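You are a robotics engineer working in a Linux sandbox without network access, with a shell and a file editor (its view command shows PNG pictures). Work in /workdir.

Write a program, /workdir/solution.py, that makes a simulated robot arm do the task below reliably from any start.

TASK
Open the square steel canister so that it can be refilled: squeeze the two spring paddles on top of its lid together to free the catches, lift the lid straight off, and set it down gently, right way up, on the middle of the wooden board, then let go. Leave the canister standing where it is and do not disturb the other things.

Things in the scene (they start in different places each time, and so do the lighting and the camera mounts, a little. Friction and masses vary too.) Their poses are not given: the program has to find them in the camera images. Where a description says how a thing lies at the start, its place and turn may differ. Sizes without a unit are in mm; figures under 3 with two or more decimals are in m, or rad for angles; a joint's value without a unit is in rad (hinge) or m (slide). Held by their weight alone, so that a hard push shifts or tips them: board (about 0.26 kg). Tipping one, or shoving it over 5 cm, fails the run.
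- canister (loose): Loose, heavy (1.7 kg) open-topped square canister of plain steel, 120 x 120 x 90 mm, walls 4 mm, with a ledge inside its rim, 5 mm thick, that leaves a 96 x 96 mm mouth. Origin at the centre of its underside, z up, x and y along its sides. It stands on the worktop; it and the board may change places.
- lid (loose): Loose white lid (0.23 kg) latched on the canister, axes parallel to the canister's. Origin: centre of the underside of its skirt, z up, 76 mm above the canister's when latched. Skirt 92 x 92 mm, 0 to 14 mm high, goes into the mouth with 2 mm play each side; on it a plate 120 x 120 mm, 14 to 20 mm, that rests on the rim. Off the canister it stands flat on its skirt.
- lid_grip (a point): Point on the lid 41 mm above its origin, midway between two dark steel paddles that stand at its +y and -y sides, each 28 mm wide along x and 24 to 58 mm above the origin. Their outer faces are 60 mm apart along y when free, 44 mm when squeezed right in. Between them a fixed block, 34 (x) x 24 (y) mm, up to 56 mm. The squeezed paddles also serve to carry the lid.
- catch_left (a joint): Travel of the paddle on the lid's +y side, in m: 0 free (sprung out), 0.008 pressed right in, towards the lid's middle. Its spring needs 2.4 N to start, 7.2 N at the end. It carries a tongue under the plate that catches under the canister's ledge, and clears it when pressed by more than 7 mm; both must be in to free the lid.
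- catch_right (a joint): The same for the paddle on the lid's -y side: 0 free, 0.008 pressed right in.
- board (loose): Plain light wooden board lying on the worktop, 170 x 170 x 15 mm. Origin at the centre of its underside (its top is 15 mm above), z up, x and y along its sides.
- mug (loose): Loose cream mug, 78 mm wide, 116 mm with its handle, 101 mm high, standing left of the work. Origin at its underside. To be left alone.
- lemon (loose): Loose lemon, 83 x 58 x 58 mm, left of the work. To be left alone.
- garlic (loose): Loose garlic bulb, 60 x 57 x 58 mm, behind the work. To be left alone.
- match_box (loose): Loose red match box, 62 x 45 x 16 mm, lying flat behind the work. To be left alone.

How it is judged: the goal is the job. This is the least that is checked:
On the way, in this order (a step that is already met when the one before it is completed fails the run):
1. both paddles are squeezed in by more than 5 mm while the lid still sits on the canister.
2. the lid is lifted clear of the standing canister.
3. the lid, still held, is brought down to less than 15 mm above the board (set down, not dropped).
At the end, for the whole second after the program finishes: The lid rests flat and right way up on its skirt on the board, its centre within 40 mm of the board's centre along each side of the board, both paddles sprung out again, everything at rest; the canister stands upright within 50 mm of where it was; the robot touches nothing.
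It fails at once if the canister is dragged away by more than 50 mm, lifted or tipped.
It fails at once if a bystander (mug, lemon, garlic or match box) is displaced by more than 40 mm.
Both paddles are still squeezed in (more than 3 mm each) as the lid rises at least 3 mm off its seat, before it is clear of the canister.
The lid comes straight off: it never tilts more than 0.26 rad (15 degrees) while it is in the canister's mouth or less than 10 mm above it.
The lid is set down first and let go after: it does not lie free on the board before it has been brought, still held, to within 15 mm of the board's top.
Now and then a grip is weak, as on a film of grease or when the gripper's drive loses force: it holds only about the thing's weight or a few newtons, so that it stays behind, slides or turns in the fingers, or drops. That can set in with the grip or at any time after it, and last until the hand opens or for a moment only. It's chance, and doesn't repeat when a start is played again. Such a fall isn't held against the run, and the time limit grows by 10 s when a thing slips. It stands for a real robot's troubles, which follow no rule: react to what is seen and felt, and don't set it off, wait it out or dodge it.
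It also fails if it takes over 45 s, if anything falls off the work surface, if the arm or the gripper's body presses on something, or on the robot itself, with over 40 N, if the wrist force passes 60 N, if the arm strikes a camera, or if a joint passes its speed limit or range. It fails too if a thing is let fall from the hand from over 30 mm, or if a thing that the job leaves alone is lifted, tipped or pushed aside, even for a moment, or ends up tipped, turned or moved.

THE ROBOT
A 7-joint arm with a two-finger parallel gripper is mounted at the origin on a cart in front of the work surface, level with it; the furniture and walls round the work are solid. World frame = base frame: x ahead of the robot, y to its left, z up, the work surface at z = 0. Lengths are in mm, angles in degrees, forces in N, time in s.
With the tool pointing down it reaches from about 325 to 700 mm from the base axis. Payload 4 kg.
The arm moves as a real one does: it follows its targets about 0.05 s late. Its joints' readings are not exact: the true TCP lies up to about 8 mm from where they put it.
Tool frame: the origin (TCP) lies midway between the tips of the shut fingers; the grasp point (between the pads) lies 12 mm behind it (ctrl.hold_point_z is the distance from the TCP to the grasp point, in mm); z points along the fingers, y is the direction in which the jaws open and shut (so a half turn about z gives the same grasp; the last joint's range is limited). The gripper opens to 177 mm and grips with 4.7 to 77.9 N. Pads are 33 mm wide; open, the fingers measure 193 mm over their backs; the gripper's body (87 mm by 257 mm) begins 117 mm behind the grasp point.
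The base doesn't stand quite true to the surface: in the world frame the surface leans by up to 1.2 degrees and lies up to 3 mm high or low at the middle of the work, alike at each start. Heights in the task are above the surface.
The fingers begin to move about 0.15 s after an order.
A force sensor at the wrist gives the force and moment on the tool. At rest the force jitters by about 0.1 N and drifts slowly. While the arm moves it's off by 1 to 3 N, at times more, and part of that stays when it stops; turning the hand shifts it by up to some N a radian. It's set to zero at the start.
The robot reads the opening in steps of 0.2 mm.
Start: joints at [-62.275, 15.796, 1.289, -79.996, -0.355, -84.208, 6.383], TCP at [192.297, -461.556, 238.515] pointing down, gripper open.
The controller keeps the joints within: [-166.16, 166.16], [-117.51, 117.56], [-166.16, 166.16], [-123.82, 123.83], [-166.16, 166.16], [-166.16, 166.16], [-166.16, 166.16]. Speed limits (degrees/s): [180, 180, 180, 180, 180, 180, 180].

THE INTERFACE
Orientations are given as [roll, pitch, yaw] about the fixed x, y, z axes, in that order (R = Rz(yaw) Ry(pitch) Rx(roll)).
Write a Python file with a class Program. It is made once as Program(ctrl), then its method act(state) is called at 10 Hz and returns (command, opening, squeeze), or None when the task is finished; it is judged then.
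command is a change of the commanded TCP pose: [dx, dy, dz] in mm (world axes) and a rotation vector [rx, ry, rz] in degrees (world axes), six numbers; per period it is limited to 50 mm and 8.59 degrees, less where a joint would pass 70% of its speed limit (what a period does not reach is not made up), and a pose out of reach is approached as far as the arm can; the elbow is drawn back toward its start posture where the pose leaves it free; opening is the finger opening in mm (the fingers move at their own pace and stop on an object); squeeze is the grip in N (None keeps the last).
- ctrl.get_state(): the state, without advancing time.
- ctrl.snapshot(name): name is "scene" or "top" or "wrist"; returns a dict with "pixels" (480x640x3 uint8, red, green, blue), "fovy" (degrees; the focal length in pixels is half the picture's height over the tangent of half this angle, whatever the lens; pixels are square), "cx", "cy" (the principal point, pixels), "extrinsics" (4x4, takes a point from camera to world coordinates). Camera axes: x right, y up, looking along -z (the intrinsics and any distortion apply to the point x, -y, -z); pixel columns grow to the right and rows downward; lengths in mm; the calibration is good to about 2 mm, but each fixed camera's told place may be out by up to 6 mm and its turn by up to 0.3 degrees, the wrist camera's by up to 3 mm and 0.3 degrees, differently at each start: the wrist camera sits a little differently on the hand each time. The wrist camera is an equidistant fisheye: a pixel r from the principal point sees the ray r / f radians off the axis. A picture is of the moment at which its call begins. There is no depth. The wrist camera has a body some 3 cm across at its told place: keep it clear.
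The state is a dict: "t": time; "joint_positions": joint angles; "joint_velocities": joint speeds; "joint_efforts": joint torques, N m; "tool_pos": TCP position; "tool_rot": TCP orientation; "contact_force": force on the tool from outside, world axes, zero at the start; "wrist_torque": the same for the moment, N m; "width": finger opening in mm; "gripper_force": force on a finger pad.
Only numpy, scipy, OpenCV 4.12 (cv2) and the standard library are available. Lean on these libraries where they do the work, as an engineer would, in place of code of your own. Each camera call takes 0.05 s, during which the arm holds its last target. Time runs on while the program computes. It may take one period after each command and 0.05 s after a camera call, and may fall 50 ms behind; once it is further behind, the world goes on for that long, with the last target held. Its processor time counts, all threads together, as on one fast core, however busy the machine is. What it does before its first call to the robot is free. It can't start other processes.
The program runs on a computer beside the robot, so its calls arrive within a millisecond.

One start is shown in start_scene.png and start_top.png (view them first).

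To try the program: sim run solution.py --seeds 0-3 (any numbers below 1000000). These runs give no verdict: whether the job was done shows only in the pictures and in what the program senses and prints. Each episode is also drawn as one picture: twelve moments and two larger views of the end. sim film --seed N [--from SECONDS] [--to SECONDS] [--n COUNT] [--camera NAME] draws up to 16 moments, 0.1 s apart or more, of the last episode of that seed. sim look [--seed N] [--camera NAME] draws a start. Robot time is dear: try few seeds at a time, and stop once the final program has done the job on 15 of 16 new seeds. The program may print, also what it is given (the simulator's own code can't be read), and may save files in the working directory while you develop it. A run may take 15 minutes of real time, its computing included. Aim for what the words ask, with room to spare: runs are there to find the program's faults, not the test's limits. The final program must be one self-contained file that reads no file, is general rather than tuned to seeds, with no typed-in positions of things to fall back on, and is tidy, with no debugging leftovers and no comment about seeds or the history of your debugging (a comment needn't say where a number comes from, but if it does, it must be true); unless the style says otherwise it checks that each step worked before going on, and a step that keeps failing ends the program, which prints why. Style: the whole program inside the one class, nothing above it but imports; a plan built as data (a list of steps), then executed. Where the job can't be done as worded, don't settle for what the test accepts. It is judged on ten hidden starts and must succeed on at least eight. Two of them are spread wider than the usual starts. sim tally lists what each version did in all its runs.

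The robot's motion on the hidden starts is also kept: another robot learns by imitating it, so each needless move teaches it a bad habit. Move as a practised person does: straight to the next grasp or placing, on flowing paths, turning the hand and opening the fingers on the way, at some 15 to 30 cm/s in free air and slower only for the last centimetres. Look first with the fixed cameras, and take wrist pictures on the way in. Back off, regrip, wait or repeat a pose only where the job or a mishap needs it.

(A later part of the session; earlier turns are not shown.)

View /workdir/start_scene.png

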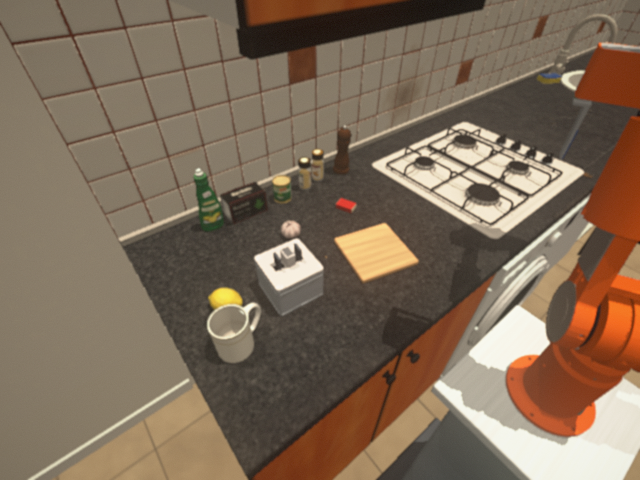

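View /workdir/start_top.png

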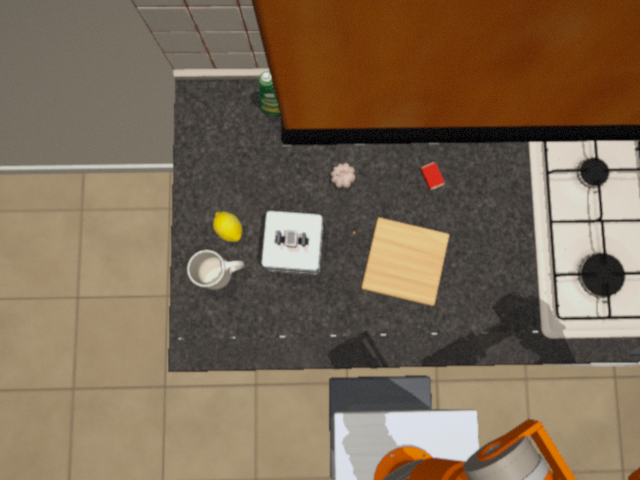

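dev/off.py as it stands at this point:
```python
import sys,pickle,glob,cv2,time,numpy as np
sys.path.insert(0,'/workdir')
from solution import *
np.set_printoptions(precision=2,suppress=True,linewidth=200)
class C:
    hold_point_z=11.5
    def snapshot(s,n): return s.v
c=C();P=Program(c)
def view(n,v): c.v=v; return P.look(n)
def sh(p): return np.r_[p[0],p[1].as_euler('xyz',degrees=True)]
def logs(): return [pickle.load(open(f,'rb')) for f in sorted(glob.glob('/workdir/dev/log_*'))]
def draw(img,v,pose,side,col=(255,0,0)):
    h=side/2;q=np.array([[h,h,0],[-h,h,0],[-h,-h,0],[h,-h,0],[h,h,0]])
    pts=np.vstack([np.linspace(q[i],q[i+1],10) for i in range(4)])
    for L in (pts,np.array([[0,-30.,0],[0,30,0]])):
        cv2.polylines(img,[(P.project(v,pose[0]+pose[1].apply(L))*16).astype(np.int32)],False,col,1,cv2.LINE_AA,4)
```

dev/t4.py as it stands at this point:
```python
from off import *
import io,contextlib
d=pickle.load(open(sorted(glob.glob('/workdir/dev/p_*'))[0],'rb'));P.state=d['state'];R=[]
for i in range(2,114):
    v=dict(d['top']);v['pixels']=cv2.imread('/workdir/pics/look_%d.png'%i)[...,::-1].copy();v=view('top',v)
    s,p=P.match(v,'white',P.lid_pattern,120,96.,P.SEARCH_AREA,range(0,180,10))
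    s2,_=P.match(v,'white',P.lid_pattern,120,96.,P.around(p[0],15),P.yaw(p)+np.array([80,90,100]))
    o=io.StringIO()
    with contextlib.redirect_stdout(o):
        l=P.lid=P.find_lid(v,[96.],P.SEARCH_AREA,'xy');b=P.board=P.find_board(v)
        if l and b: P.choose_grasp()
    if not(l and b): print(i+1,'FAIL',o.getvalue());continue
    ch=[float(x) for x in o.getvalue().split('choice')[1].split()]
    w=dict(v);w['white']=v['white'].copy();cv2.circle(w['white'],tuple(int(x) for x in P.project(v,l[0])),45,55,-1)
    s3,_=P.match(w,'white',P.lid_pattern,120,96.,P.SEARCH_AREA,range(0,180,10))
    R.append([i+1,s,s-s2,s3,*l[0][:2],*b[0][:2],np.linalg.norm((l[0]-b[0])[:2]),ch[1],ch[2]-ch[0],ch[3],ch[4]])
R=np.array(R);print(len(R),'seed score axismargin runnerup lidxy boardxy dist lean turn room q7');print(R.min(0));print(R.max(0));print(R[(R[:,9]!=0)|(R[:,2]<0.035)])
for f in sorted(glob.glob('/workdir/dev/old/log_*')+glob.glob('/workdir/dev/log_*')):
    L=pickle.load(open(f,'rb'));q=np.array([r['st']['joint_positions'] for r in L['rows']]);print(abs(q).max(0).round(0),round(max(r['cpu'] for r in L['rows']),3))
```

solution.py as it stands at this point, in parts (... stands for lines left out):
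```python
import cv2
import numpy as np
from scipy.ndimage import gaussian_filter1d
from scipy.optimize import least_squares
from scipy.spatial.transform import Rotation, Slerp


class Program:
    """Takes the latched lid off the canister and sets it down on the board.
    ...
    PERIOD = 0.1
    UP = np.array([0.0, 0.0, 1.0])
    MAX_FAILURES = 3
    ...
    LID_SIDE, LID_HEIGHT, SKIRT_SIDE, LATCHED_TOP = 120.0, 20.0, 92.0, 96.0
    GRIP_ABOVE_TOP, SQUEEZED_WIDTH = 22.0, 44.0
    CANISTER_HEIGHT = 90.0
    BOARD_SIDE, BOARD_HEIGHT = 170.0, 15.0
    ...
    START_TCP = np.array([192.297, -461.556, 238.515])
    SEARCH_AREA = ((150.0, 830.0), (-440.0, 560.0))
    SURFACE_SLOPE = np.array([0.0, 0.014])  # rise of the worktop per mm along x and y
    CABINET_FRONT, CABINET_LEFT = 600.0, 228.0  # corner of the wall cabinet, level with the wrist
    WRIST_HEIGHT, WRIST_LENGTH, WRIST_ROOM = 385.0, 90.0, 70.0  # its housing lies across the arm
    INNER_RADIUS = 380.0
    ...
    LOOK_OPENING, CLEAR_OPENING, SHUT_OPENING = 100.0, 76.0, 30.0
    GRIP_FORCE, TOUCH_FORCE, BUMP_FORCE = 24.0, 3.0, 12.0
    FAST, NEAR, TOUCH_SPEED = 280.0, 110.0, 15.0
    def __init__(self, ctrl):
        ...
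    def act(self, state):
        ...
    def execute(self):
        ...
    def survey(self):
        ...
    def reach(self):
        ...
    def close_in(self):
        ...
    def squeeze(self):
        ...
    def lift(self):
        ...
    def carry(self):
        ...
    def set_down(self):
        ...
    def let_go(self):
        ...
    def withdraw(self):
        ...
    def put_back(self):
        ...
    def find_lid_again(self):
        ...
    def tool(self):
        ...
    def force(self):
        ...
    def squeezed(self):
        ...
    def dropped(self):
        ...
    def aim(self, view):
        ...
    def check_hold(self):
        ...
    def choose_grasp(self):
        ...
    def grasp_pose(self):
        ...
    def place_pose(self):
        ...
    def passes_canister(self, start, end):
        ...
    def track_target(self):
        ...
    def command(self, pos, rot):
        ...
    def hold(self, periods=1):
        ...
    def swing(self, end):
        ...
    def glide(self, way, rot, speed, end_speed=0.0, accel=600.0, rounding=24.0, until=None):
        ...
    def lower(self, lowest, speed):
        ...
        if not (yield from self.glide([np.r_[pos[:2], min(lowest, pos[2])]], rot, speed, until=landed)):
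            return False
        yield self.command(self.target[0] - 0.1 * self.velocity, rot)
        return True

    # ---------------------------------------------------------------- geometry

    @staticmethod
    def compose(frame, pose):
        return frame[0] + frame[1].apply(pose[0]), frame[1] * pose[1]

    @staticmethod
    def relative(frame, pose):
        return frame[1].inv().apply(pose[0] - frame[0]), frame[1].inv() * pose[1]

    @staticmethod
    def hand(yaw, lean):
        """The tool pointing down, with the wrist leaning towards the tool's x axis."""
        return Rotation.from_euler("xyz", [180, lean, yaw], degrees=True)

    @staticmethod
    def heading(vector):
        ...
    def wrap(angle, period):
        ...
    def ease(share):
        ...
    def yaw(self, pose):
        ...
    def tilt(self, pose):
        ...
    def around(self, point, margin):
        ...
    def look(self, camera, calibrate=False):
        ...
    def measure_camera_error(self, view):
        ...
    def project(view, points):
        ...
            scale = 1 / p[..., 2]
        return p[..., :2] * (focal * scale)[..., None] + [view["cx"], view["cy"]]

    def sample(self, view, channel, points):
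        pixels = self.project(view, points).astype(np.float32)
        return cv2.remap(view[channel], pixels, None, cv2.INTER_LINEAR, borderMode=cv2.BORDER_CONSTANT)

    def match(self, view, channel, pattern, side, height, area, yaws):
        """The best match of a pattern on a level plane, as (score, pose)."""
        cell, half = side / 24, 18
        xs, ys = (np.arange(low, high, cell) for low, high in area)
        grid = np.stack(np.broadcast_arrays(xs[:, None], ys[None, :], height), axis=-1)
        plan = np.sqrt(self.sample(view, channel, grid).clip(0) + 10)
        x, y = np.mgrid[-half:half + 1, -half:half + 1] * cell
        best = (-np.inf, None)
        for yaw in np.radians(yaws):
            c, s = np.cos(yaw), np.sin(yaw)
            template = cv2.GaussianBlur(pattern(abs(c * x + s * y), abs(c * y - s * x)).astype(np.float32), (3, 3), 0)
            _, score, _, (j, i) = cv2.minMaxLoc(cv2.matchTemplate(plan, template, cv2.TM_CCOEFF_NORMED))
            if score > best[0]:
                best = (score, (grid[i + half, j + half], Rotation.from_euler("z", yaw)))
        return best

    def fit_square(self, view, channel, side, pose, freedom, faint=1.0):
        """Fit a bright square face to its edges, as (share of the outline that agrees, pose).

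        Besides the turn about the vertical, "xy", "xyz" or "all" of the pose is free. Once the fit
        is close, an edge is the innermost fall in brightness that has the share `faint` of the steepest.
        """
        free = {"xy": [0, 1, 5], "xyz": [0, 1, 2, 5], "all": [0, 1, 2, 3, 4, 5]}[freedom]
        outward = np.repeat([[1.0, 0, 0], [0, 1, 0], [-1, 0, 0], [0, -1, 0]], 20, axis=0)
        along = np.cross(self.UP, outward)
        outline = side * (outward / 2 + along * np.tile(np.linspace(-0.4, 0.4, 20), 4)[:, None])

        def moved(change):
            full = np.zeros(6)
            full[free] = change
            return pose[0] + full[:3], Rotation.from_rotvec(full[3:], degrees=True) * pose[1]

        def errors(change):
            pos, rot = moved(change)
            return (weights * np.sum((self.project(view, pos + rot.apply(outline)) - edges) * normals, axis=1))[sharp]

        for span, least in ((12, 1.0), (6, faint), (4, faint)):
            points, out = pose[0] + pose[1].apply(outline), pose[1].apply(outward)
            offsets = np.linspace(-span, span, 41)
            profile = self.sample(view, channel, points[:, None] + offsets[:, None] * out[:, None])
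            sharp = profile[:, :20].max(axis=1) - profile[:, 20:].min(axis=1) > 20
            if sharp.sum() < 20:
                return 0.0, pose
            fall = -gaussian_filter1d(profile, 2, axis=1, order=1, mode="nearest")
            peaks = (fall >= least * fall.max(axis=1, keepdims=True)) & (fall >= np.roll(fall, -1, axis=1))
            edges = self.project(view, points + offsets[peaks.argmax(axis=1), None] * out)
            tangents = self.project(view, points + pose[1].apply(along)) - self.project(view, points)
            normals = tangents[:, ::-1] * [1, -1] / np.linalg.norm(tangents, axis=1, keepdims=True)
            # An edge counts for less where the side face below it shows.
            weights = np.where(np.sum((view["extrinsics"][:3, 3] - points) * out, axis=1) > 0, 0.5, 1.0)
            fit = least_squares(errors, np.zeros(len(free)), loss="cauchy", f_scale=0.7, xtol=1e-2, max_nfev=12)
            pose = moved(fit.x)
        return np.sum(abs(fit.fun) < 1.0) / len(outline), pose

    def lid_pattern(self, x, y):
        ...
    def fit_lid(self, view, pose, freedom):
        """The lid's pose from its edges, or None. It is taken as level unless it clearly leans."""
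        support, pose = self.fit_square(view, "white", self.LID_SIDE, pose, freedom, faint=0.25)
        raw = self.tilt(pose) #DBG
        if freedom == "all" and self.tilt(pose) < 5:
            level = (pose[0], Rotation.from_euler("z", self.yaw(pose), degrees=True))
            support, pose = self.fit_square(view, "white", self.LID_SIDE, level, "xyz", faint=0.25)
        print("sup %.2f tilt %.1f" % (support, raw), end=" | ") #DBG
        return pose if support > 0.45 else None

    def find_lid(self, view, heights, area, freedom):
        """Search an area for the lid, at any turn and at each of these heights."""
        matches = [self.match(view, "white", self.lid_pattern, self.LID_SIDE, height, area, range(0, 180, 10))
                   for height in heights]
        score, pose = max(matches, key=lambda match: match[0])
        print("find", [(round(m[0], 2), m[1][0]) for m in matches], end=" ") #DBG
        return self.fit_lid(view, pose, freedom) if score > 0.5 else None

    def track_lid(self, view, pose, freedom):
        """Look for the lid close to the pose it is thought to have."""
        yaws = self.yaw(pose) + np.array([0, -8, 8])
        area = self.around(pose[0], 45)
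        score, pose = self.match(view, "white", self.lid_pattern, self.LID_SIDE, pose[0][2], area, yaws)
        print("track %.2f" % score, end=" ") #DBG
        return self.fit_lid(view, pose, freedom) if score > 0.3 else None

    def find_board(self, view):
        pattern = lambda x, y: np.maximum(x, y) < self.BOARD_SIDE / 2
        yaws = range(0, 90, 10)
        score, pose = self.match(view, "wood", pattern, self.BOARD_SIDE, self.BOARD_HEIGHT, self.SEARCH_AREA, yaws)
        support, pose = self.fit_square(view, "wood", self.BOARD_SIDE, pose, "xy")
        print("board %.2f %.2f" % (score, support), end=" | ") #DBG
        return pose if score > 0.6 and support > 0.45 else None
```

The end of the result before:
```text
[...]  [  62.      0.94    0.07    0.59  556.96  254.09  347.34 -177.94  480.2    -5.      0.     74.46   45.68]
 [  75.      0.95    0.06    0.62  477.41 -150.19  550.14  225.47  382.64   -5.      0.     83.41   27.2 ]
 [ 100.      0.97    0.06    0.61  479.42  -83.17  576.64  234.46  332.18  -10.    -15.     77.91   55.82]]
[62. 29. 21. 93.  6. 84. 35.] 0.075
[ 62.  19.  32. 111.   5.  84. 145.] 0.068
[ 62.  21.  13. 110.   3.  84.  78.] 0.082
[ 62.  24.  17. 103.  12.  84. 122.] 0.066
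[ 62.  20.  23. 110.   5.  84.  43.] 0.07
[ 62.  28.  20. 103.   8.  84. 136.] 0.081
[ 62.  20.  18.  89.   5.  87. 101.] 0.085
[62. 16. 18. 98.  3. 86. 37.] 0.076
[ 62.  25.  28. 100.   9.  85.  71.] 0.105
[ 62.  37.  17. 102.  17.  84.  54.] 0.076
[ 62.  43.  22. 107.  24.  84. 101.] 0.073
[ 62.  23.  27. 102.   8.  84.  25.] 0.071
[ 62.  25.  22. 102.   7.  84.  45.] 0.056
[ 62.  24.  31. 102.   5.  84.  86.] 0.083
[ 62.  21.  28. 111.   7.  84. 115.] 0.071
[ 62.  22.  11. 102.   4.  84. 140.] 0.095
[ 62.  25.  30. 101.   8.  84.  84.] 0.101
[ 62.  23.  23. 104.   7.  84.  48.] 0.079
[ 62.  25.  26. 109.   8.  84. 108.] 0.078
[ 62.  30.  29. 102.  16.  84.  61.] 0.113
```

```bash
cd /workdir; python3 - <<'E'
s=open('solution.py').read()
def rep(a,b):
    global s
    assert s.count(a)==1,a
    s=s.replace(a,b)
rep("from scipy.ndimage import gaussian_filter1d","from scipy.ndimage import gaussian_filter1d, maximum_filter")
i=s.index("    def match(self");j=s.index("    def fit_square")
s=s[:i]+'''    def match(self, view, channel, pattern, side, height, area, yaws):
        """The places where a pattern fits on a level plane, as (score, pose), the best three first."""
        cell, half = side / 24, 18
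        xs, ys = (np.arange(low, high, cell) for low, high in area)
        grid = np.stack(np.broadcast_arrays(xs[:, None], ys[None, :], height), axis=-1)
        plan = np.sqrt(self.sample(view, channel, grid).clip(0) + 10)
        x, y = np.mgrid[-half:half + 1, -half:half + 1] * cell
        scores = []
        for yaw in np.radians(yaws):
            c, s = np.cos(yaw), np.sin(yaw)
            template = pattern(abs(c * x + s * y), abs(c * y - s * x)).astype(np.float32)
            scores.append(cv2.matchTemplate(plan, cv2.GaussianBlur(template, (3, 3), 0), cv2.TM_CCOEFF_NORMED))
        best, turn = np.max(scores, axis=0), np.argmax(scores, axis=0)
        peaks = sorted(zip(*np.nonzero(best == maximum_filter(best, half))), key=lambda peak: -best[peak])
        return [(best[i, j], (grid[i + half, j + half], self.level(yaws[turn[i, j]]))) for i, j in peaks[:3]]

'''+s[j:]
rep("as (score, pose), the best three first.","as (score, pose): the best three, in order.")
rep('''    @staticmethod
    def heading''','''    @staticmethod
    def level(yaw):
        return Rotation.from_euler("z", yaw, degrees=True)

    @staticmethod
    def heading''')
rep('''(pose[0], Rotation.from_euler("z", self.yaw(pose), degrees=True))''',"(pose[0], self.level(self.yaw(pose)))")
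i=s.index("        matches = [self.match(");j=s.index("    def track_lid")
s=s[:i]+'''        matches = [match for height in heights for match in
                   self.match(view, "white", self.lid_pattern, self.LID_SIDE, height, area, range(0, 180, 10))]
        least = max(0.5, max(score for score, _ in matches) - 0.15)
        # Between matches that are about as good, the edges decide.
        rated = [(score + self.fit_square(view, "white", self.LID_SIDE, pose, "xyz", faint=0.25)[0] / 2, pose)
                 for score, pose in matches if score > least]
        print("find", [(round(m[0], 2), m[1][0]) for m in rated], end=" ") #DBG
        return self.fit_lid(view, max(rated, key=lambda match: match[0])[1], freedom) if rated else None

'''+s[j:]
rep("pose[0][2], area, yaws)","pose[0][2], area, yaws)[0]")
rep("self.SEARCH_AREA, yaws)","self.SEARCH_AREA, yaws)[0]")
open('solution.py','w').write(s)
E
cat > dev/t4.py <<'E'
from off import *
import io,contextlib
d=pickle.load(open(sorted(glob.glob('/workdir/dev/p_*'))[0],'rb'));P.state=d['state'];T=[]
for i in range(2,114):
    v=dict(d['top']);v['pixels']=cv2.imread('/workdir/pics/look_%d.png'%i)[...,::-1].copy();t=time.process_time();v=view('top',v)
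    o=io.StringIO()
    with contextlib.redirect_stdout(o):
        l=P.lid=P.find_lid(v,[96.],P.SEARCH_AREA,'xy');b=P.board=P.find_board(v)
    T.append(time.process_time()-t)
    if not(l and b) or o.getvalue().count('array')>1: print(i+1,o.getvalue())
print(np.mean(T),max(T))
for L in logs():
    for n,st,v in L['pics'][4:5]:
        P.state=st;t=time.process_time();v=view(n,v);l=P.find_lid(v,[20.,35.,96.],P.around(st['tool_pos'],200),'all');print(l and sh(l),time.process_time()-t)
E
python3 dev/t4.py; cp solution.py dev/debug_solution.py; sed -i '/#DBG/d' solution.py; awk 'length>120' solution.py; cat solution.py
```

```text
0.06878910676785709 0.09353227499999983
find [(np.float64(0.97), array([ 493.46, -182.04,   96.  ])), (np.float64(0.78), array([ 568.46, -337.04,   96.  ]))] sup 0.79 tilt 0.1 | [ 493.57 -183.7   107.46    0.      0.     23.1 ] 0.1127733830000004
find [(np.float64(1.36), array([428.88,  92.48,  20.  ])), (np.float64(1.35), array([428.88,  82.48,  35.  ]))] sup 1.00 tilt 1.3 | [426.27  88.19  22.79   0.     0.    67.22] 0.08381430499999887
find [(np.float64(1.27), array([ 464.94, -187.13,   96.  ]))] sup 0.94 tilt 3.4 | [ 464.81 -189.19  106.63    0.      0.    120.51] 0.07883658799999971
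find [(np.float64(1.21), array([485.49,  78.87,  20.  ])), (np.float64(1.18), array([485.49,  78.87,  35.  ])), (np.float64(1.07), array([520.49, -56.13,  96.  ]))] sup 1.00 tilt 10.0 | [486.27  73.98  31.12  -1.11  -9.93 103.8 ] 0.08785516000000015
find [(np.float64(0.78), array([517.35,  43.43,  35.  ])), (np.float64(1.03), array([377.35, 243.43,  96.  ])), (np.float64(0.75), array([502.35,  93.43,  96.  ])), (np.float64(0.73), array([362.35, 433.43,  96.  ]))] sup 0.85 tilt 1.5 | [374.2  243.82  79.55   0.     0.     0.44] 0.13601527199999985
find [(np.float64(1.28), array([513.47, 215.98,  20.  ])), (np.float64(1.3), array([513.47, 210.98,  35.  ]))] sup 0.91 tilt 1.5 | [512.95 212.01  41.42   0.     0.    54.03] 0.08369766999999939
import cv2
import numpy as np
from scipy.ndimage import gaussian_filter1d, maximum_filter
from scipy.optimize import least_squares
from scipy.spatial.transform import Rotation, Slerp


class Program:
    """Takes the latched lid off the canister and sets it down on the board.

    A pose is a pair (position in mm, Rotation); for the lid and the board it is that of the middle
    of the top face. Each step of the plan is a generator that yields one command per period and
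    returns None if it worked, or else the reason why it did not.
    """

    PERIOD = 0.1
    UP = np.array([0.0, 0.0, 1.0])
    MAX_FAILURES = 3

    # The things, in mm.
    LID_SIDE, LID_HEIGHT, SKIRT_SIDE, LATCHED_TOP = 120.0, 20.0, 92.0, 96.0
    GRIP_ABOVE_TOP, SQUEEZED_WIDTH = 22.0, 44.0
    CANISTER_HEIGHT = 90.0
    BOARD_SIDE, BOARD_HEIGHT = 170.0, 15.0

    # The robot and the fixed furniture, in mm.
    START_TCP = np.array([192.297, -461.556, 238.515])
    SEARCH_AREA = ((150.0, 830.0), (-440.0, 560.0))
    SURFACE_SLOPE = np.array([0.0, 0.014])  # rise of the worktop per mm along x and y
    CABINET_FRONT, CABINET_LEFT = 600.0, 228.0  # corner of the wall cabinet, level with the wrist
    WRIST_HEIGHT, WRIST_LENGTH, WRIST_ROOM = 385.0, 90.0, 70.0  # its housing lies across the arm
    INNER_RADIUS = 380.0

    # The hand: openings in mm, forces in N, speeds in mm/s.
    LOOK_OPENING, CLEAR_OPENING, SHUT_OPENING = 100.0, 76.0, 30.0
    GRIP_FORCE, TOUCH_FORCE, BUMP_FORCE = 24.0, 3.0, 12.0
    FAST, NEAR, TOUCH_SPEED = 280.0, 110.0, 15.0

    def __init__(self, ctrl):
        cv2.setNumThreads(1)
        self.ctrl = ctrl
        self.state = self.step = None
        self.target, self.velocity, self.opening = None, np.zeros(3), None
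        self.lid = self.lid_at_rest = self.board = self.canister = None
        self.latched = True
        self.grasp_yaw = self.lean = self.place_yaw = self.in_hand = None
        self.camera_error = 0.0

        # (step, what to do if it fails, the step to go on with after that)
        self.plan = [
            (self.survey, self.hold, self.survey),
            (self.reach, self.find_lid_again, self.reach),
            (self.close_in, self.find_lid_again, self.reach),
            (self.squeeze, self.let_go, self.close_in),
            (self.lift, self.put_back, self.close_in),
            (self.carry, self.find_lid_again, self.reach),
            (self.set_down, self.find_lid_again, self.reach),
            (self.let_go, self.hold, self.let_go),
            (self.withdraw, self.find_lid_again, self.reach),
        ]
        self.commands = self.execute()

    def act(self, state):
        self.state = state
        if self.target is None:
            self.target = (self.START_TCP, self.hand(self.yaw(self.tool()), 0))
            self.opening = state["width"]
        self.track_target()
        return next(self.commands, None)

    def execute(self):
        steps = [step for step, _, _ in self.plan]
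        failures = [0] * len(steps)
        index = 0
        while index < len(steps):
            step, remedy, resume = self.plan[index]
            self.step = step.__name__
            fault = yield from step()
            if fault is None:
                index += 1
                continue
            print(f"{self.state['t']:.1f} s, {self.step}: {fault}")
            failures[index] += 1
            fault = (yield from remedy()) if failures[index] <= self.MAX_FAILURES else "it keeps failing"
            if fault:
                print(f"Giving up at {self.step}: {fault}")
                return
            index = steps.index(resume)
        print("The lid is off and stands on the board.")

    # ---------------------------------------------------------------- steps

    def survey(self):
        """Find the lid and the board with the top camera."""
        view = self.look("top")
        self.lid = self.find_lid(view, [self.LATCHED_TOP], self.SEARCH_AREA, "xy")
        self.board = self.find_board(view)
        if self.lid is None or self.board is None:
            return f"the {'lid' if self.lid is None else 'board'} is not to be seen"
        self.canister = self.lid[0] - self.LATCHED_TOP * self.UP
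        self.board[0][2] += self.SURFACE_SLOPE @ (self.board[0] - self.canister)[:2]
        yield from self.hold(0)

    def reach(self):
        """Swing over the lid and start down, aiming with the wrist camera."""
        self.opening = self.LOOK_OPENING
        self.choose_grasp()
        pos, rot = self.grasp_pose()
        yield from self.glide(self.swing(pos + 90 * self.UP), rot, self.FAST, self.NEAR)
        if not self.aim(self.look("wrist", calibrate=True)):
            return "the wrist camera does not see the lid"
        self.opening = self.CLEAR_OPENING
        pos, rot = self.grasp_pose()
        normal = self.lid[1].apply(self.UP)
        way = [self.target[0] + 0.08 * self.velocity, pos + 50 * normal, pos + 42 * normal]
        yield from self.glide(way, rot, self.NEAR, 80)

    def close_in(self):
        """Take a last look and bring the fingers down beside the paddles."""
        if not self.aim(self.look("wrist")):
            return "the wrist camera does not see the lid"
        pos, rot = self.grasp_pose()
        normal, free = self.lid[1].apply(self.UP), self.force()
        way = [pos + 0.6 * normal * ((self.target[0] - pos) @ normal), pos]
        bumped = lambda: np.linalg.norm(self.force() - free) > self.BUMP_FORCE
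        if (yield from self.glide(way, rot, 90, accel=400, until=bumped)):
            return "the fingers bumped into something"

    def squeeze(self):
        """Press both paddles right in, giving way to any sideways push."""
        self.opening = self.SHUT_OPENING
        yield from self.hold(2)
        free = self.force()
        for _ in range(10):
            pos, rot = self.target
            across = rot.apply([0, 1, 0])
            push = (self.force() - free) @ across
            if self.squeezed() and self.state["gripper_force"] > self.GRIP_FORCE / 2 and abs(push) < 4:
                self.in_hand = self.relative(self.tool(), self.lid)
                return None
            give = np.clip(0.15 * (push - np.clip(push, -1.5, 1.5)), -1, 1)
            yield self.command(pos + give * across, rot)
        return f"the paddles are not evenly squeezed in (fingers at {self.state['width']:.1f} mm)"

    def lift(self):
        """Draw the lid straight up, and see that it comes along."""
        self.latched = False
        (start, rot), free = self.target, self.force()
        stuck = lambda: not self.squeezed() or (free - self.force())[2] > self.BUMP_FORCE
        if (yield from self.glide([start + 18 * self.UP], rot, 70, 70, accel=300, until=stuck)):
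            return "the paddles sprang out or the lid is caught"
        slip = self.check_hold()
        if slip is not None and slip > 4:
            return f"the lid slid {slip:.0f} mm in the fingers"

    def carry(self):
        """Take the lid over the canister's rim and down towards the board."""
        start = self.target[0]
        pos, rot = self.place_pose()
        end = pos + 35 * self.UP
        cruise = max(start[2], end[2]) + 10
        if self.passes_canister(start, end):
            rim = self.canister[2] + self.CANISTER_HEIGHT
            cruise = max(cruise, pos[2] - self.board[0][2] + rim + 38)
        way = [np.r_[start[:2], cruise], np.r_[end[:2], cruise], end]
        if (yield from self.glide(way, rot, self.FAST, 90, rounding=15, until=self.dropped)):
            return "the lid fell out of the hand"

    def set_down(self):
        """Lower the lid until the board is felt."""
        seen = self.check_hold() is not None
        pos, rot = self.place_pose()
        edge = self.SKIRT_SIDE / 2 * np.sin(np.radians(self.tilt(self.lid)))
        near = pos + (7 + edge) * self.UP
        if seen and near[2] < self.target[0][2]:
            yield from self.glide([near], rot, 100, self.TOUCH_SPEED, accel=400, until=self.dropped)
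        if not self.dropped() and not (yield from self.lower(pos[2] - 15, self.TOUCH_SPEED)):
            return "the board was not felt"
        if self.dropped():
            return "the lid fell out of the hand"

    def let_go(self):
        """Open the fingers clear of the paddles."""
        self.opening = self.CLEAR_OPENING
        for _ in range(15):
            yield from self.hold()
            if self.state["width"] > self.CLEAR_OPENING - 12:
                return None
        return "the fingers do not open"

    def withdraw(self):
        """Rise clear of the lid and see that it stands flat on the middle of the board."""
        pos, rot = self.target
        yield from self.glide([pos + 75 * self.UP], rot, 200)
        top = self.board[0][2] + self.LID_HEIGHT
        lid = self.track_lid(self.look("wrist"), (np.r_[self.lid[0][:2], top], self.lid[1]), "all")
        if lid is None:
            return "the lid is not where it was put"
        offset = self.relative(self.board, lid)[0]
        if max(abs(offset[:2])) > 25 or self.tilt(lid) > 8:
            return "the lid does not stand flat on the middle of the board"

    # ---------------------------------------------------------------- remedies

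    def put_back(self):
        """Lower the lid to where it was lifted from and open the hand for a fresh grip."""
        raised = self.compose(self.target, self.in_hand)[0][2] - self.lid_at_rest[0][2]
        yield from self.lower(self.target[0][2] - raised, 30)
        self.lid = self.lid_at_rest
        return (yield from self.let_go())

    def find_lid_again(self):
        """Open the hand, rise, and look for the lid on the canister, the board or the worktop."""
        self.opening = self.LOOK_OPENING
        pos, rot = self.target
        floor = self.board[0][2] - self.BOARD_HEIGHT
        heights = [floor + self.LID_HEIGHT, self.board[0][2] + self.LID_HEIGHT, self.canister[2] + self.LATCHED_TOP]
        lookout = np.r_[self.lid[0][:2], heights[-1] + 130]
        brake = pos + 0.1 * self.velocity * [1, 1, 0]
        way = [brake, np.r_[brake[:2], max(pos[2], lookout[2] - 70)], lookout]
        yield from self.glide(way, rot, self.FAST, accel=900)
        for camera, freedom in (("wrist", "all"), ("top", "xy"), ("scene", "xy")):
            lid = self.find_lid(self.look(camera), heights, self.around(lookout, 200), freedom)
            if lid is not None:
                self.lid = lid
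                return None
        return "the lid is nowhere to be seen right way up"

    # ---------------------------------------------------------------- the hand and the lid

    def tool(self):
        return np.array(self.state["tool_pos"]), Rotation.from_euler("xyz", self.state["tool_rot"], degrees=True)

    def force(self):
        return np.array(self.state["contact_force"])

    def squeezed(self):
        return -4 < self.state["width"] - self.SQUEEZED_WIDTH < 1

    def dropped(self):
        """Whether the fingers have shut past the paddles; until then the lid is taken to move with them."""
        if self.state["width"] < self.SQUEEZED_WIDTH - 6:
            return True
        self.lid = self.compose(self.tool(), self.in_hand)
        return False

    def aim(self, view):
        """Update the lid's pose from a wrist picture; False if it is not seen."""
        lid = self.track_lid(view, self.lid, "xyz" if self.latched else "all")
        if lid is None:
            return False
        if self.latched:
            # The top camera's error is much the same at the board as at the lid.
            self.board = (self.board[0] + lid[0] - self.lid[0], self.board[1])
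            self.canister = lid[0] - self.LATCHED_TOP * self.UP
        self.lid = self.lid_at_rest = lid
        return True

    def check_hold(self):
        """Measure where the lid is in the hand; returns how far it has slid down, or None if it is not seen."""
        view, tool = self.look("wrist"), self.tool()
        expected, rot = self.compose(tool, self.in_hand)
        lid = self.track_lid(view, (expected - 5 * self.UP, rot), "all")
        if lid is None:
            return None
        self.lid, self.in_hand = lid, (self.relative(tool, lid)[0], self.in_hand[1])
        return expected[2] - lid[0][2]

    def choose_grasp(self):
        """Choose the hand's yaw at the lid and at the board, and its lean about the line of the jaws.

        It turns and leans as little as it can while the lid does not overhang the board, the last
        joint stays in range and the wrist keeps clear of the wall cabinet.
        """
        here, now = self.tool()[0], self.yaw(self.tool())
        first = now + self.wrap(self.yaw(self.lid) - now, 180)
        grid = np.meshgrid(first + np.array([0, -180, 180]), np.arange(-135, 136, 3), [0, -5, 5, -10, 10, -15, 15])
        grasp, turn, lean = (values.reshape(-1, 1) for values in grid)

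        share = np.linspace(0, 1, 12)
        ease = self.ease(share)
        path = np.vstack([np.linspace(here, self.lid[0], 12), np.linspace(self.lid[0], self.board[0], 12)])
        yaws = np.hstack([now + (grasp - now) * ease, grasp + turn * ease])
        leans = lean * np.r_[ease, np.ones(12)]
        bearings = self.heading(path.T)
        joint = self.state["joint_positions"][-1] + bearings - bearings[0] - (yaws - now)

        # Both ends of the wrist's housing seen from above, as x + iy.
        sway = self.WRIST_HEIGHT * np.sin(np.radians(leans))
        wrist = path[:, 0] + 1j * path[:, 1] + sway * np.exp(1j * np.radians(yaws))
        ends = np.hstack([wrist, wrist + self.WRIST_LENGTH * np.exp(1j * np.radians(bearings + 100))])
        before, beside = self.CABINET_FRONT - ends.real, ends.imag - self.CABINET_LEFT
        room = np.hypot(before.clip(0), beside.clip(0)) + np.maximum(before, beside).clip(None, 0)
        skew = abs(self.wrap(grasp + turn - self.yaw(self.board), 90))

        excess = lambda values: values.max(axis=1, keepdims=True).clip(0)
        cost = (0.5 * abs(grasp - now) + abs(turn) + 8 * abs(lean)
                + 30 * (excess(self.WRIST_ROOM - room) + excess(abs(joint) - 148) + excess(skew - 20)))
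        best = cost.argmin()
        self.grasp_yaw, self.lean, self.place_yaw = grasp[best, 0], lean[best, 0], (grasp + turn)[best, 0]

    def grasp_pose(self):
        centre, rot = self.lid
        flip = 180 * round((self.grasp_yaw - self.yaw(self.lid)) / 180)
        hand = rot * self.hand(flip, self.lean)
        return centre + self.GRIP_ABOVE_TOP * rot.apply(self.UP) + self.ctrl.hold_point_z * hand.apply(self.UP), hand

    def place_pose(self):
        """The tool pose that stands the lid on the middle of the board."""
        rot = self.hand(self.place_yaw, self.lean)
        return self.board[0] + self.LID_HEIGHT * self.UP - rot.apply(self.in_hand[0]), rot

    def passes_canister(self, start, end):
        way = np.linspace(start[:2], end[:2], 20)
        return np.linalg.norm(way - self.canister[:2], axis=1).min() < np.sqrt(2) * self.LID_SIDE

    # ---------------------------------------------------------------- motion

    def track_target(self):
        """Pull the idea of the commanded position back if the controller has not kept up with it."""
        pos, rot = self.target
        error = self.tool()[0] - (pos - 0.04 * self.velocity)
        self.target = (pos + 0.5 * (error - error.clip(-10, 10)), rot)

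    def command(self, pos, rot):
        step = pos - self.target[0]
        turn = (rot * self.target[1].inv()).as_rotvec(degrees=True)
        self.target, self.velocity = (pos, rot), step / self.PERIOD
        return np.r_[step, turn], self.opening, self.GRIP_FORCE

    def hold(self, periods=1):
        for _ in range(periods):
            yield self.command(*self.target)

    def swing(self, end):
        """Way points that keep off the robot's base and come down onto the given point."""
        start = self.target[0]
        if np.linalg.norm(end[:2] - start[:2]) < 120:
            return [end]
        way = np.linspace(start, end + 35 * self.UP, 8)[1:]
        least = min(self.INNER_RADIUS, np.linalg.norm(end[:2]))
        way[:, :2] *= np.maximum(1, least / np.linalg.norm(way[:, :2], axis=1, keepdims=True))
        return [*way, end]

    def glide(self, way, rot, speed, end_speed=0.0, accel=600.0, rounding=24.0, until=None):
        """Pass the way points on a rounded path, going on from the present speed; True if until() stopped it."""
        corners = np.array([self.target[0], *way])
        along = np.r_[0, np.cumsum(np.linalg.norm(np.diff(corners, axis=0), axis=1) + 1e-6)]
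        if along[-1] < 0.1:
            return False
        count = 200
        path = np.array([np.interp(np.linspace(0, along[-1], count), along, axis) for axis in corners.T]).T
        path = np.pad(path, ((count, count), (0, 0)), "reflect", reflect_type="odd")
        path = gaussian_filter1d(path, count * min(rounding / along[-1], 0.15), axis=0)[count:-count]

        lengths = np.linalg.norm(np.diff(path, axis=0), axis=1) + 1e-9
        arc = np.r_[0, np.cumsum(lengths)]
        bend = np.linalg.norm(np.gradient(np.gradient(path, arc, axis=0), arc, axis=0), axis=1)
        limit = np.minimum(speed ** 2, 1.5 * accel / (bend + 1e-9))
        limit[0], limit[-1] = self.velocity @ self.velocity, end_speed ** 2
        speeds = np.sqrt((limit + 2 * accel * abs(arc[:, None] - arc)).min(axis=1))
        times = np.r_[0, np.cumsum(2 * lengths / (speeds[1:] + speeds[:-1]))]

        first = self.target[1]
        turn = Slerp([0, 1], Rotation.concatenate([first, rot]))
        degrees = np.degrees((rot * first.inv()).magnitude())
        periods = max(1, round(times[-1] / self.PERIOD), int(np.ceil(degrees / 5)))
        for share in np.arange(1, periods + 1) / periods:
            pos = np.array([np.interp(share * times[-1], times, axis) for axis in path.T])
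            yield self.command(pos, turn(self.ease(share)))
            if until and until():
                return True
        return False

    def lower(self, lowest, speed):
        """Take the held lid down, at most to this height of the TCP; True if it landed or was lost."""
        (pos, rot), free = self.target, self.force()[2]
        landed = lambda: self.dropped() or self.force()[2] - free > self.TOUCH_FORCE
        if not (yield from self.glide([np.r_[pos[:2], min(lowest, pos[2])]], rot, speed, until=landed)):
            return False
        yield self.command(self.target[0] - 0.1 * self.velocity, rot)
        return True

    # ---------------------------------------------------------------- geometry

    @staticmethod
    def compose(frame, pose):
        return frame[0] + frame[1].apply(pose[0]), frame[1] * pose[1]

    @staticmethod
    def relative(frame, pose):
        return frame[1].inv().apply(pose[0] - frame[0]), frame[1].inv() * pose[1]

    @staticmethod
    def hand(yaw, lean):
        """The tool pointing down, with the wrist leaning towards the tool's x axis."""
        return Rotation.from_euler("xyz", [180, lean, yaw], degrees=True)

    @staticmethod
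    def level(yaw):
        return Rotation.from_euler("z", yaw, degrees=True)

    @staticmethod
    def heading(vector):
        return np.degrees(np.arctan2(vector[1], vector[0]))

    @staticmethod
    def wrap(angle, period):
        return (angle + period / 2) % period - period / 2

    @staticmethod
    def ease(share):
        return share ** 2 * (3 - 2 * share)

    def yaw(self, pose):
        return self.heading(pose[1].apply([1, 0, 0]))

    def tilt(self, pose):
        return np.degrees(np.arccos(np.clip(pose[1].apply(self.UP)[2], -1, 1)))

    def around(self, point, margin):
        """The area to search for a lid that is within this margin of the point."""
        half = margin + 0.75 * self.LID_SIDE
        return [(c - half, c + half) for c in point[:2]]

    # ---------------------------------------------------------------- vision

    def look(self, camera, calibrate=False):
        """A picture, with channels in which the white lid, the wood and the blue pads are bright."""
        view = dict(self.ctrl.snapshot(camera))
        red, green, blue = cv2.split(view["pixels"].astype(np.float32))
        view["white"] = (2 * cv2.min(cv2.min(red, green), blue) - cv2.max(cv2.max(red, green), blue)).clip(0)
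        view["wood"] = cv2.min(red, 1.3 * green) - blue
        view["pad"] = blue - 1.15 * red
        view["fisheye"] = camera == "wrist"
        view["extrinsics"] = np.array(view["extrinsics"], float)
        if calibrate:
            self.measure_camera_error(view)
        if camera == "wrist":
            view["extrinsics"][:3, 3] -= self.tool()[1].apply([0, self.camera_error, 0])
        return view

    def measure_camera_error(self, view):
        """How far to one side the wrist camera sees the middle between the tips of the pads."""
        pos, rot = self.tool()
        offsets = np.linspace(-7, 7, 57)
        edges = []
        for side in (-1, 1):
            x, y = np.meshgrid(np.linspace(-9, 6, 16), side * (self.state["width"] / 2 + offsets), indexing="ij")
            points = pos + np.dstack([x, y, np.zeros_like(x)]) @ rot.as_matrix().T
            rise = gaussian_filter1d(self.sample(view, "pad", points).mean(axis=0), 2, order=1)
            edges.append(side * offsets[rise.argmax()])
        if abs(edges[1] - edges[0]) < 5:
            self.camera_error = np.mean(edges)

    @staticmethod
    def project(view, points):
        frame = view["extrinsics"]
        p = (points - frame[:3, 3]) @ frame[:3, :3] * [1, -1, -1]
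        focal = view["pixels"].shape[0] / 2 / np.tan(np.radians(view["fovy"]) / 2)
        if view["fisheye"]:
            radius = np.hypot(p[..., 0], p[..., 1]) + 1e-9
            scale = np.arctan2(radius, p[..., 2]) / radius
        else:
            scale = 1 / p[..., 2]
        return p[..., :2] * (focal * scale)[..., None] + [view["cx"], view["cy"]]

    def sample(self, view, channel, points):
        pixels = self.project(view, points).astype(np.float32)
        return cv2.remap(view[channel], pixels, None, cv2.INTER_LINEAR, borderMode=cv2.BORDER_CONSTANT)

    def match(self, view, channel, pattern, side, height, area, yaws):
        """The places where a pattern fits on a level plane, as (score, pose): the best three, in order."""
        cell, half = side / 24, 18
        xs, ys = (np.arange(low, high, cell) for low, high in area)
        grid = np.stack(np.broadcast_arrays(xs[:, None], ys[None, :], height), axis=-1)
        plan = np.sqrt(self.sample(view, channel, grid).clip(0) + 10)
        x, y = np.mgrid[-half:half + 1, -half:half + 1] * cell
        scores = []
        for yaw in np.radians(yaws):
            c, s = np.cos(yaw), np.sin(yaw)
            template = pattern(abs(c * x + s * y), abs(c * y - s * x)).astype(np.float32)
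            scores.append(cv2.matchTemplate(plan, cv2.GaussianBlur(template, (3, 3), 0), cv2.TM_CCOEFF_NORMED))
        best, turn = np.max(scores, axis=0), np.argmax(scores, axis=0)
        peaks = sorted(zip(*np.nonzero(best == maximum_filter(best, half))), key=lambda peak: -best[peak])
        return [(best[i, j], (grid[i + half, j + half], self.level(yaws[turn[i, j]]))) for i, j in peaks[:3]]

    def fit_square(self, view, channel, side, pose, freedom, faint=1.0):
        """Fit a bright square face to its edges, as (share of the outline that agrees, pose).

        Besides the turn about the vertical, "xy", "xyz" or "all" of the pose is free. Once the fit
        is close, an edge is the innermost fall in brightness that has the share `faint` of the steepest.
        """
        free = {"xy": [0, 1, 5], "xyz": [0, 1, 2, 5], "all": [0, 1, 2, 3, 4, 5]}[freedom]
        outward = np.repeat([[1.0, 0, 0], [0, 1, 0], [-1, 0, 0], [0, -1, 0]], 20, axis=0)
        along = np.cross(self.UP, outward)
        outline = side * (outward / 2 + along * np.tile(np.linspace(-0.4, 0.4, 20), 4)[:, None])

        def moved(change):
            full = np.zeros(6)
            full[free] = change
            return pose[0] + full[:3], Rotation.from_rotvec(full[3:], degrees=True) * pose[1]

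        def errors(change):
            pos, rot = moved(change)
            return (weights * np.sum((self.project(view, pos + rot.apply(outline)) - edges) * normals, axis=1))[sharp]

        for span, least in ((12, 1.0), (6, faint), (4, faint)):
            points, out = pose[0] + pose[1].apply(outline), pose[1].apply(outward)
            offsets = np.linspace(-span, span, 41)
            profile = self.sample(view, channel, points[:, None] + offsets[:, None] * out[:, None])
            sharp = profile[:, :20].max(axis=1) - profile[:, 20:].min(axis=1) > 20
            if sharp.sum() < 20:
                return 0.0, pose
            fall = -gaussian_filter1d(profile, 2, axis=1, order=1, mode="nearest")
            peaks = (fall >= least * fall.max(axis=1, keepdims=True)) & (fall >= np.roll(fall, -1, axis=1))
            edges = self.project(view, points + offsets[peaks.argmax(axis=1), None] * out)
            tangents = self.project(view, points + pose[1].apply(along)) - self.project(view, points)
            normals = tangents[:, ::-1] * [1, -1] / np.linalg.norm(tangents, axis=1, keepdims=True)
            # An edge counts for less where the side face below it shows.
            weights = np.where(np.sum((view["extrinsics"][:3, 3] - points) * out, axis=1) > 0, 0.5, 1.0)
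            fit = least_squares(errors, np.zeros(len(free)), loss="cauchy", f_scale=0.7, xtol=1e-2, max_nfev=12)
            pose = moved(fit.x)
        return np.sum(abs(fit.fun) < 1.0) / len(outline), pose

    def lid_pattern(self, x, y):
        """The white plate with the dark row of paddles across it."""
        return (np.maximum(x, y) < self.LID_SIDE / 2) * (1.0 - 0.7 * ((x < 12) & (y < 36)))

    def fit_lid(self, view, pose, freedom):
        """The lid's pose from its edges, or None. It is taken as level unless it clearly leans."""
        support, pose = self.fit_square(view, "white", self.LID_SIDE, pose, freedom, faint=0.25)
        if freedom == "all" and self.tilt(pose) < 5:
            level = (pose[0], self.level(self.yaw(pose)))
            support, pose = self.fit_square(view, "white", self.LID_SIDE, level, "xyz", faint=0.25)
        return pose if support > 0.45 else None

    def find_lid(self, view, heights, area, freedom):
        """Search an area for the lid, at any turn and at each of these heights."""
        matches = [match for height in heights for match in
                   self.match(view, "white", self.lid_pattern, self.LID_SIDE, height, area, range(0, 180, 10))]
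        least = max(0.5, max(score for score, _ in matches) - 0.15)
        # Between matches that are about as good, the edges decide.
        rated = [(score + self.fit_square(view, "white", self.LID_SIDE, pose, "xyz", faint=0.25)[0] / 2, pose)
                 for score, pose in matches if score > least]
        return self.fit_lid(view, max(rated, key=lambda match: match[0])[1], freedom) if rated else None

    def track_lid(self, view, pose, freedom):
        """Look for the lid close to the pose it is thought to have."""
        yaws = self.yaw(pose) + np.array([0, -8, 8])
        area = self.around(pose[0], 45)
        score, pose = self.match(view, "white", self.lid_pattern, self.LID_SIDE, pose[0][2], area, yaws)[0]
        return self.fit_lid(view, pose, freedom) if score > 0.3 else None

    def find_board(self, view):
        pattern = lambda x, y: np.maximum(x, y) < self.BOARD_SIDE / 2
        yaws = range(0, 90, 10)
        score, pose = self.match(view, "wood", pattern, self.BOARD_SIDE, self.BOARD_HEIGHT, self.SEARCH_AREA, yaws)[0]
        support, pose = self.fit_square(view, "wood", self.BOARD_SIDE, pose, "xy")
        return pose if score > 0.6 and support > 0.45 else None
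```

```bash
cd /workdir; sim run solution.py --seeds 200-207
```

```text
seed 200: ran (9.3 s)
  peaks (forces smoothed over 0.04 s; joint_speed as a share of its limit): {'wrist_N': 4.54, 'joint_speed': 0.25}
  printed:
    The lid is off and stands on the board.
seed 201: ran (9.7 s)
  peaks (forces smoothed over 0.04 s; joint_speed as a share of its limit): {'wrist_N': 12.23, 'joint_speed': 0.33}
  printed:
    The lid is off and stands on the board.
seed 202: ran (9.8 s)
  peaks (forces smoothed over 0.04 s; joint_speed as a share of its limit): {'wrist_N': 10.09, 'joint_speed': 0.42}
  printed:
    The lid is off and stands on the board.
seed 203: ran (10.1 s)
  peaks (forces smoothed over 0.04 s; joint_speed as a share of its limit): {'wrist_N': 9.87, 'joint_speed': 0.44}
  printed:
    The lid is off and stands on the board.
seed 204: ran (9.7 s)
  peaks (forces smoothed over 0.04 s; joint_speed as a share of its limit): {'wrist_N': 5.28, 'joint_speed': 0.21}
  printed:
    The lid is off and stands on the board.
seed 205: ran (9.7 s)
  peaks (forces smoothed over 0.04 s; joint_speed as a share of its limit): {'wrist_N': 7.28, 'joint_speed': 0.19}
  printed:
    The lid is off and stands on the board.
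seed 206: ran (9.8 s)
  peaks (forces smoothed over 0.04 s; joint_speed as a share of its limit): {'wrist_N': 4.82, 'joint_speed': 0.36}
  printed:
    The lid is off and stands on the board.
seed 207: ran (10.1 s)
  peaks (forces smoothed over 0.04 s; joint_speed as a share of its limit): {'wrist_N': 11.4, 'joint_speed': 0.2}
  printed:
    The lid is off and stands on the board.
seed 200 drawn, picture: /workdir/pics/film_31_200.png
seed 201 drawn, picture: /workdir/pics/film_31_201.png
seed 202 drawn, picture: /workdir/pics/film_31_202.png
seed 203 drawn, picture: /workdir/pics/film_31_203.png
seed 204 drawn, picture: /workdir/pics/film_31_204.png
seed 205 drawn, picture: /workdir/pics/film_31_205.png
seed 206 drawn, picture: /workdir/pics/film_31_206.png
seed 207 drawn, picture: /workdir/pics/film_31_207.png
8 run
```

```bash
cd /workdir; sim run solution.py --seeds 208-215 | grep -v drawn; sim tally; python3 -c "
import cv2,glob,numpy as np
I=[]
for s in range(200,216):
    a=cv2.imread(glob.glob('pics/film_*_%d.png'%s)[0]);t=np.hstack([a[450:675,900:1200],cv2.resize(a[675:1010,75:525],(200,149))[:,:].copy() if 0 else cv2.resize(a[700:1010,150:470],(232,225))]);cv2.putText(t,str(s),(230,215),0,.7,(0,255,0),2);I.append(t)
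cv2.imwrite('dev/m.png',np.vstack([np.hstack(I[i:i+4]) for i in range(0,16,4)]))"
```

View /workdir/dev/m.png

```text
seed 208: ran (10.0 s)
  peaks (forces smoothed over 0.04 s; joint_speed as a share of its limit): {'wrist_N': 5.01, 'joint_speed': 0.19}
  printed:
    The lid is off and stands on the board.
seed 209: ran (10.5 s)
  peaks (forces smoothed over 0.04 s; joint_speed as a share of its limit): {'wrist_N': 5.27, 'joint_speed': 0.2}
  printed:
    The lid is off and stands on the board.
seed 210: ran (10.2 s)
  peaks (forces smoothed over 0.04 s; joint_speed as a share of its limit): {'wrist_N': 7.57, 'joint_speed': 0.21}
  printed:
    The lid is off and stands on the board.
seed 211: ran (10.1 s)
  peaks (forces smoothed over 0.04 s; joint_speed as a share of its limit): {'wrist_N': 9.27, 'joint_speed': 0.2}
  printed:
    The lid is off and stands on the board.
seed 212: ran (9.8 s)
  peaks (forces smoothed over 0.04 s; joint_speed as a share of its limit): {'wrist_N': 5.25, 'joint_speed': 0.22}
  printed:
    The lid is off and stands on the board.
seed 213: ran (10.8 s)
  peaks (forces smoothed over 0.04 s; joint_speed as a share of its limit): {'wrist_N': 4.58, 'joint_speed': 0.3}
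  printed:
    The lid is off and stands on the board.
seed 214: ran (9.8 s)
  peaks (forces smoothed over 0.04 s; joint_speed as a share of its limit): {'wrist_N': 9.94, 'joint_speed': 0.22}
  printed:
    The lid is off and stands on the board.
seed 215: ran (9.6 s)
  peaks (forces smoothed over 0.04 s; joint_speed as a share of its limit): {'wrist_N': 4.55, 'joint_speed': 0.35}
  printed:
    The lid is off and stands on the board.
8 run
version 1, dev/probe.py: 2 runs, on seeds 0-1; peak wrist force 1 N, highest fall 0 mm, largest shift of a thing to be left alone 0 mm
version 2, dev/logged.py: 2 runs, on seeds 7,11; peak wrist force 2 N, highest fall 0 mm, largest shift of a thing to be left alone 0 mm
version 3, dev/logged.py: 2 runs, on seeds 0-1; peak wrist force 23 N, highest fall 0 mm, largest shift of a thing to be left alone 0 mm
version 4, dev/logged.py: 3 runs, on seeds 0,27,47; peak wrist force 5 N, highest fall 0 mm, largest shift of a thing to be left alone 0 mm
version 5, dev/logged.py: 8 runs, on seeds 15-22; peak wrist force 13 N, highest fall 0 mm, largest shift of a thing to be left alone 0 mm
version 6, dev/injected.py: 1 runs, on seeds 23; peak wrist force 5 N, highest fall 0 mm, largest shift of a thing to be left alone 0 mm
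version 7, dev/injected.py: 1 runs, on seeds 24; peak wrist force 9 N, highest fall 76 mm, largest shift of a thing to be left alone 0 mm
version 8, dev/injected.py: 1 runs, on seeds 25; peak wrist force 7 N, highest fall 21 mm, largest shift of a thing to be left alone 0 mm
version 9, dev/injected.py: 1 runs, on seeds 26; peak wrist force 5 N, highest fall 75 mm, largest shift of a thing to be left alone 0 mm
version 10, dev/injected.py: 1 runs, on seeds 28; peak wrist force 9 N, highest fall 0 mm, largest shift of a thing to be left alone 0 mm
version 11, dev/injected.py: 1 runs, on seeds 29; peak wrist force 4 N, highest fall 61 mm, largest shift of a thing to be left alone 0 mm
version 12, solution.py as it stands: 16 runs, on seeds 200-215; peak wrist force 12 N, highest fall 0 mm, largest shift of a thing to be left alone 0 mm
```

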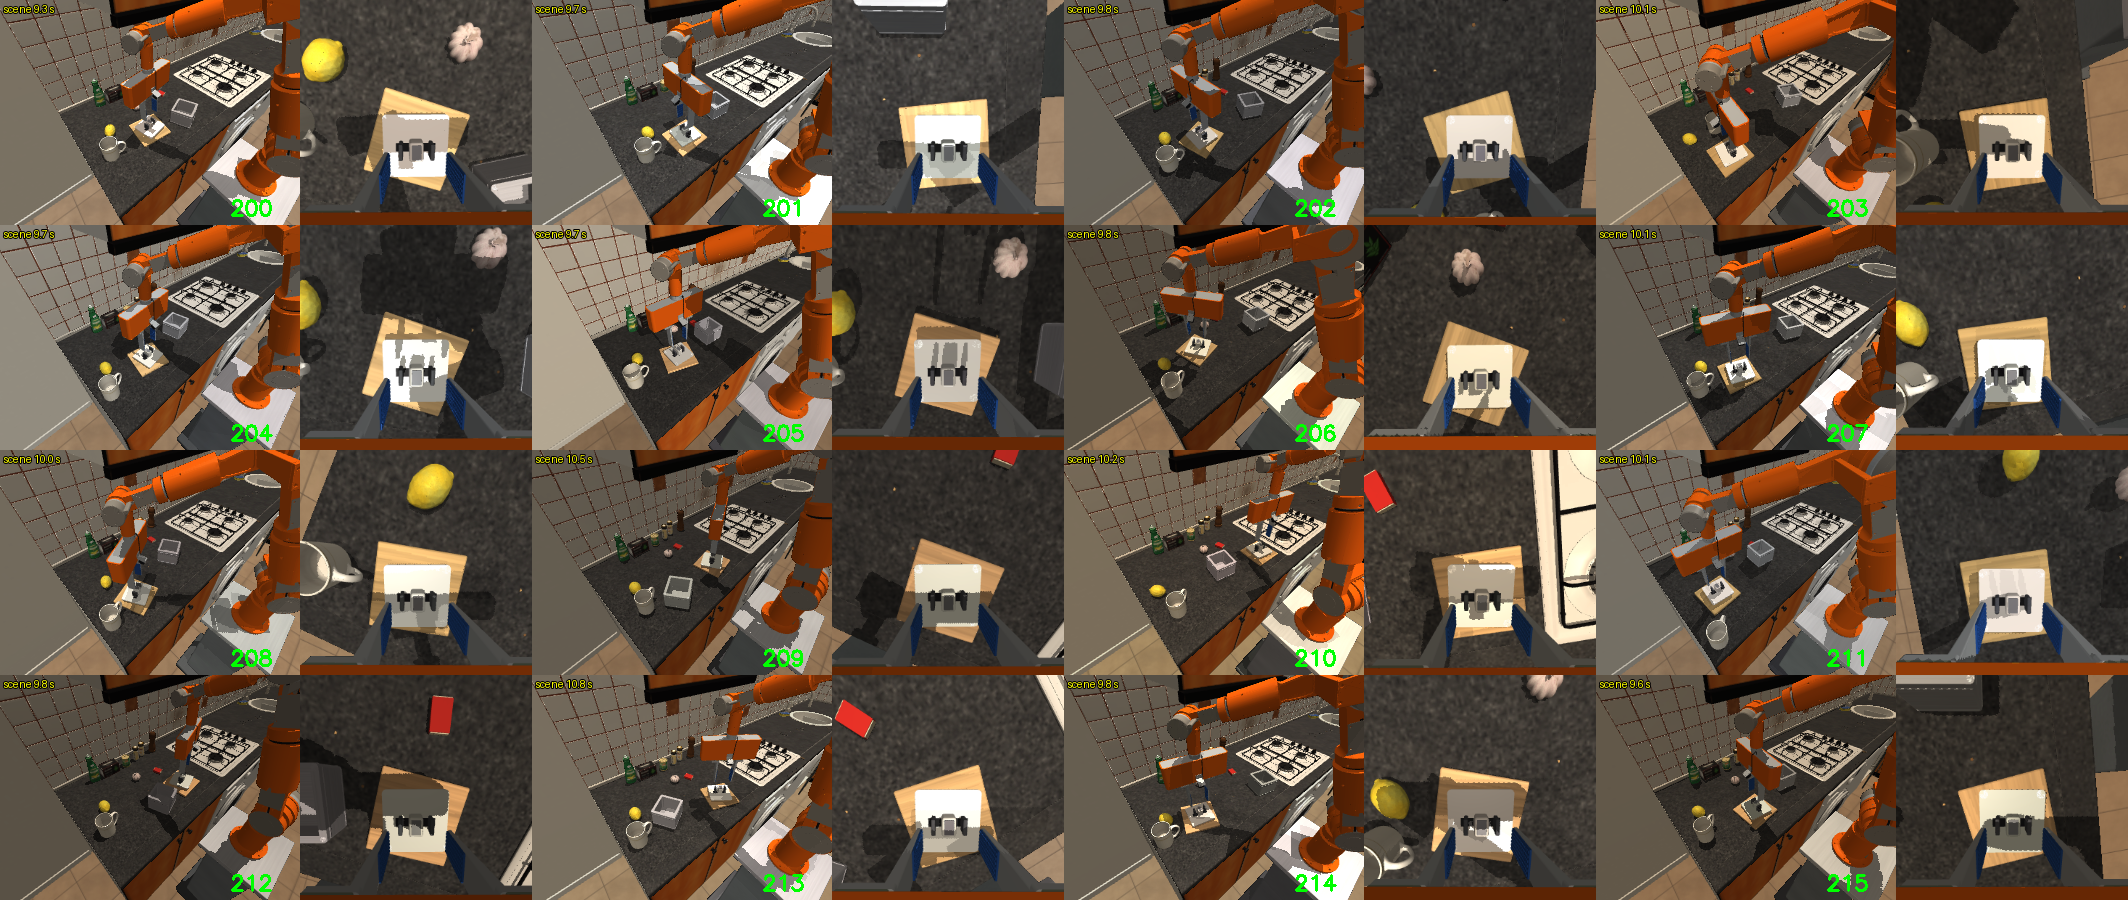

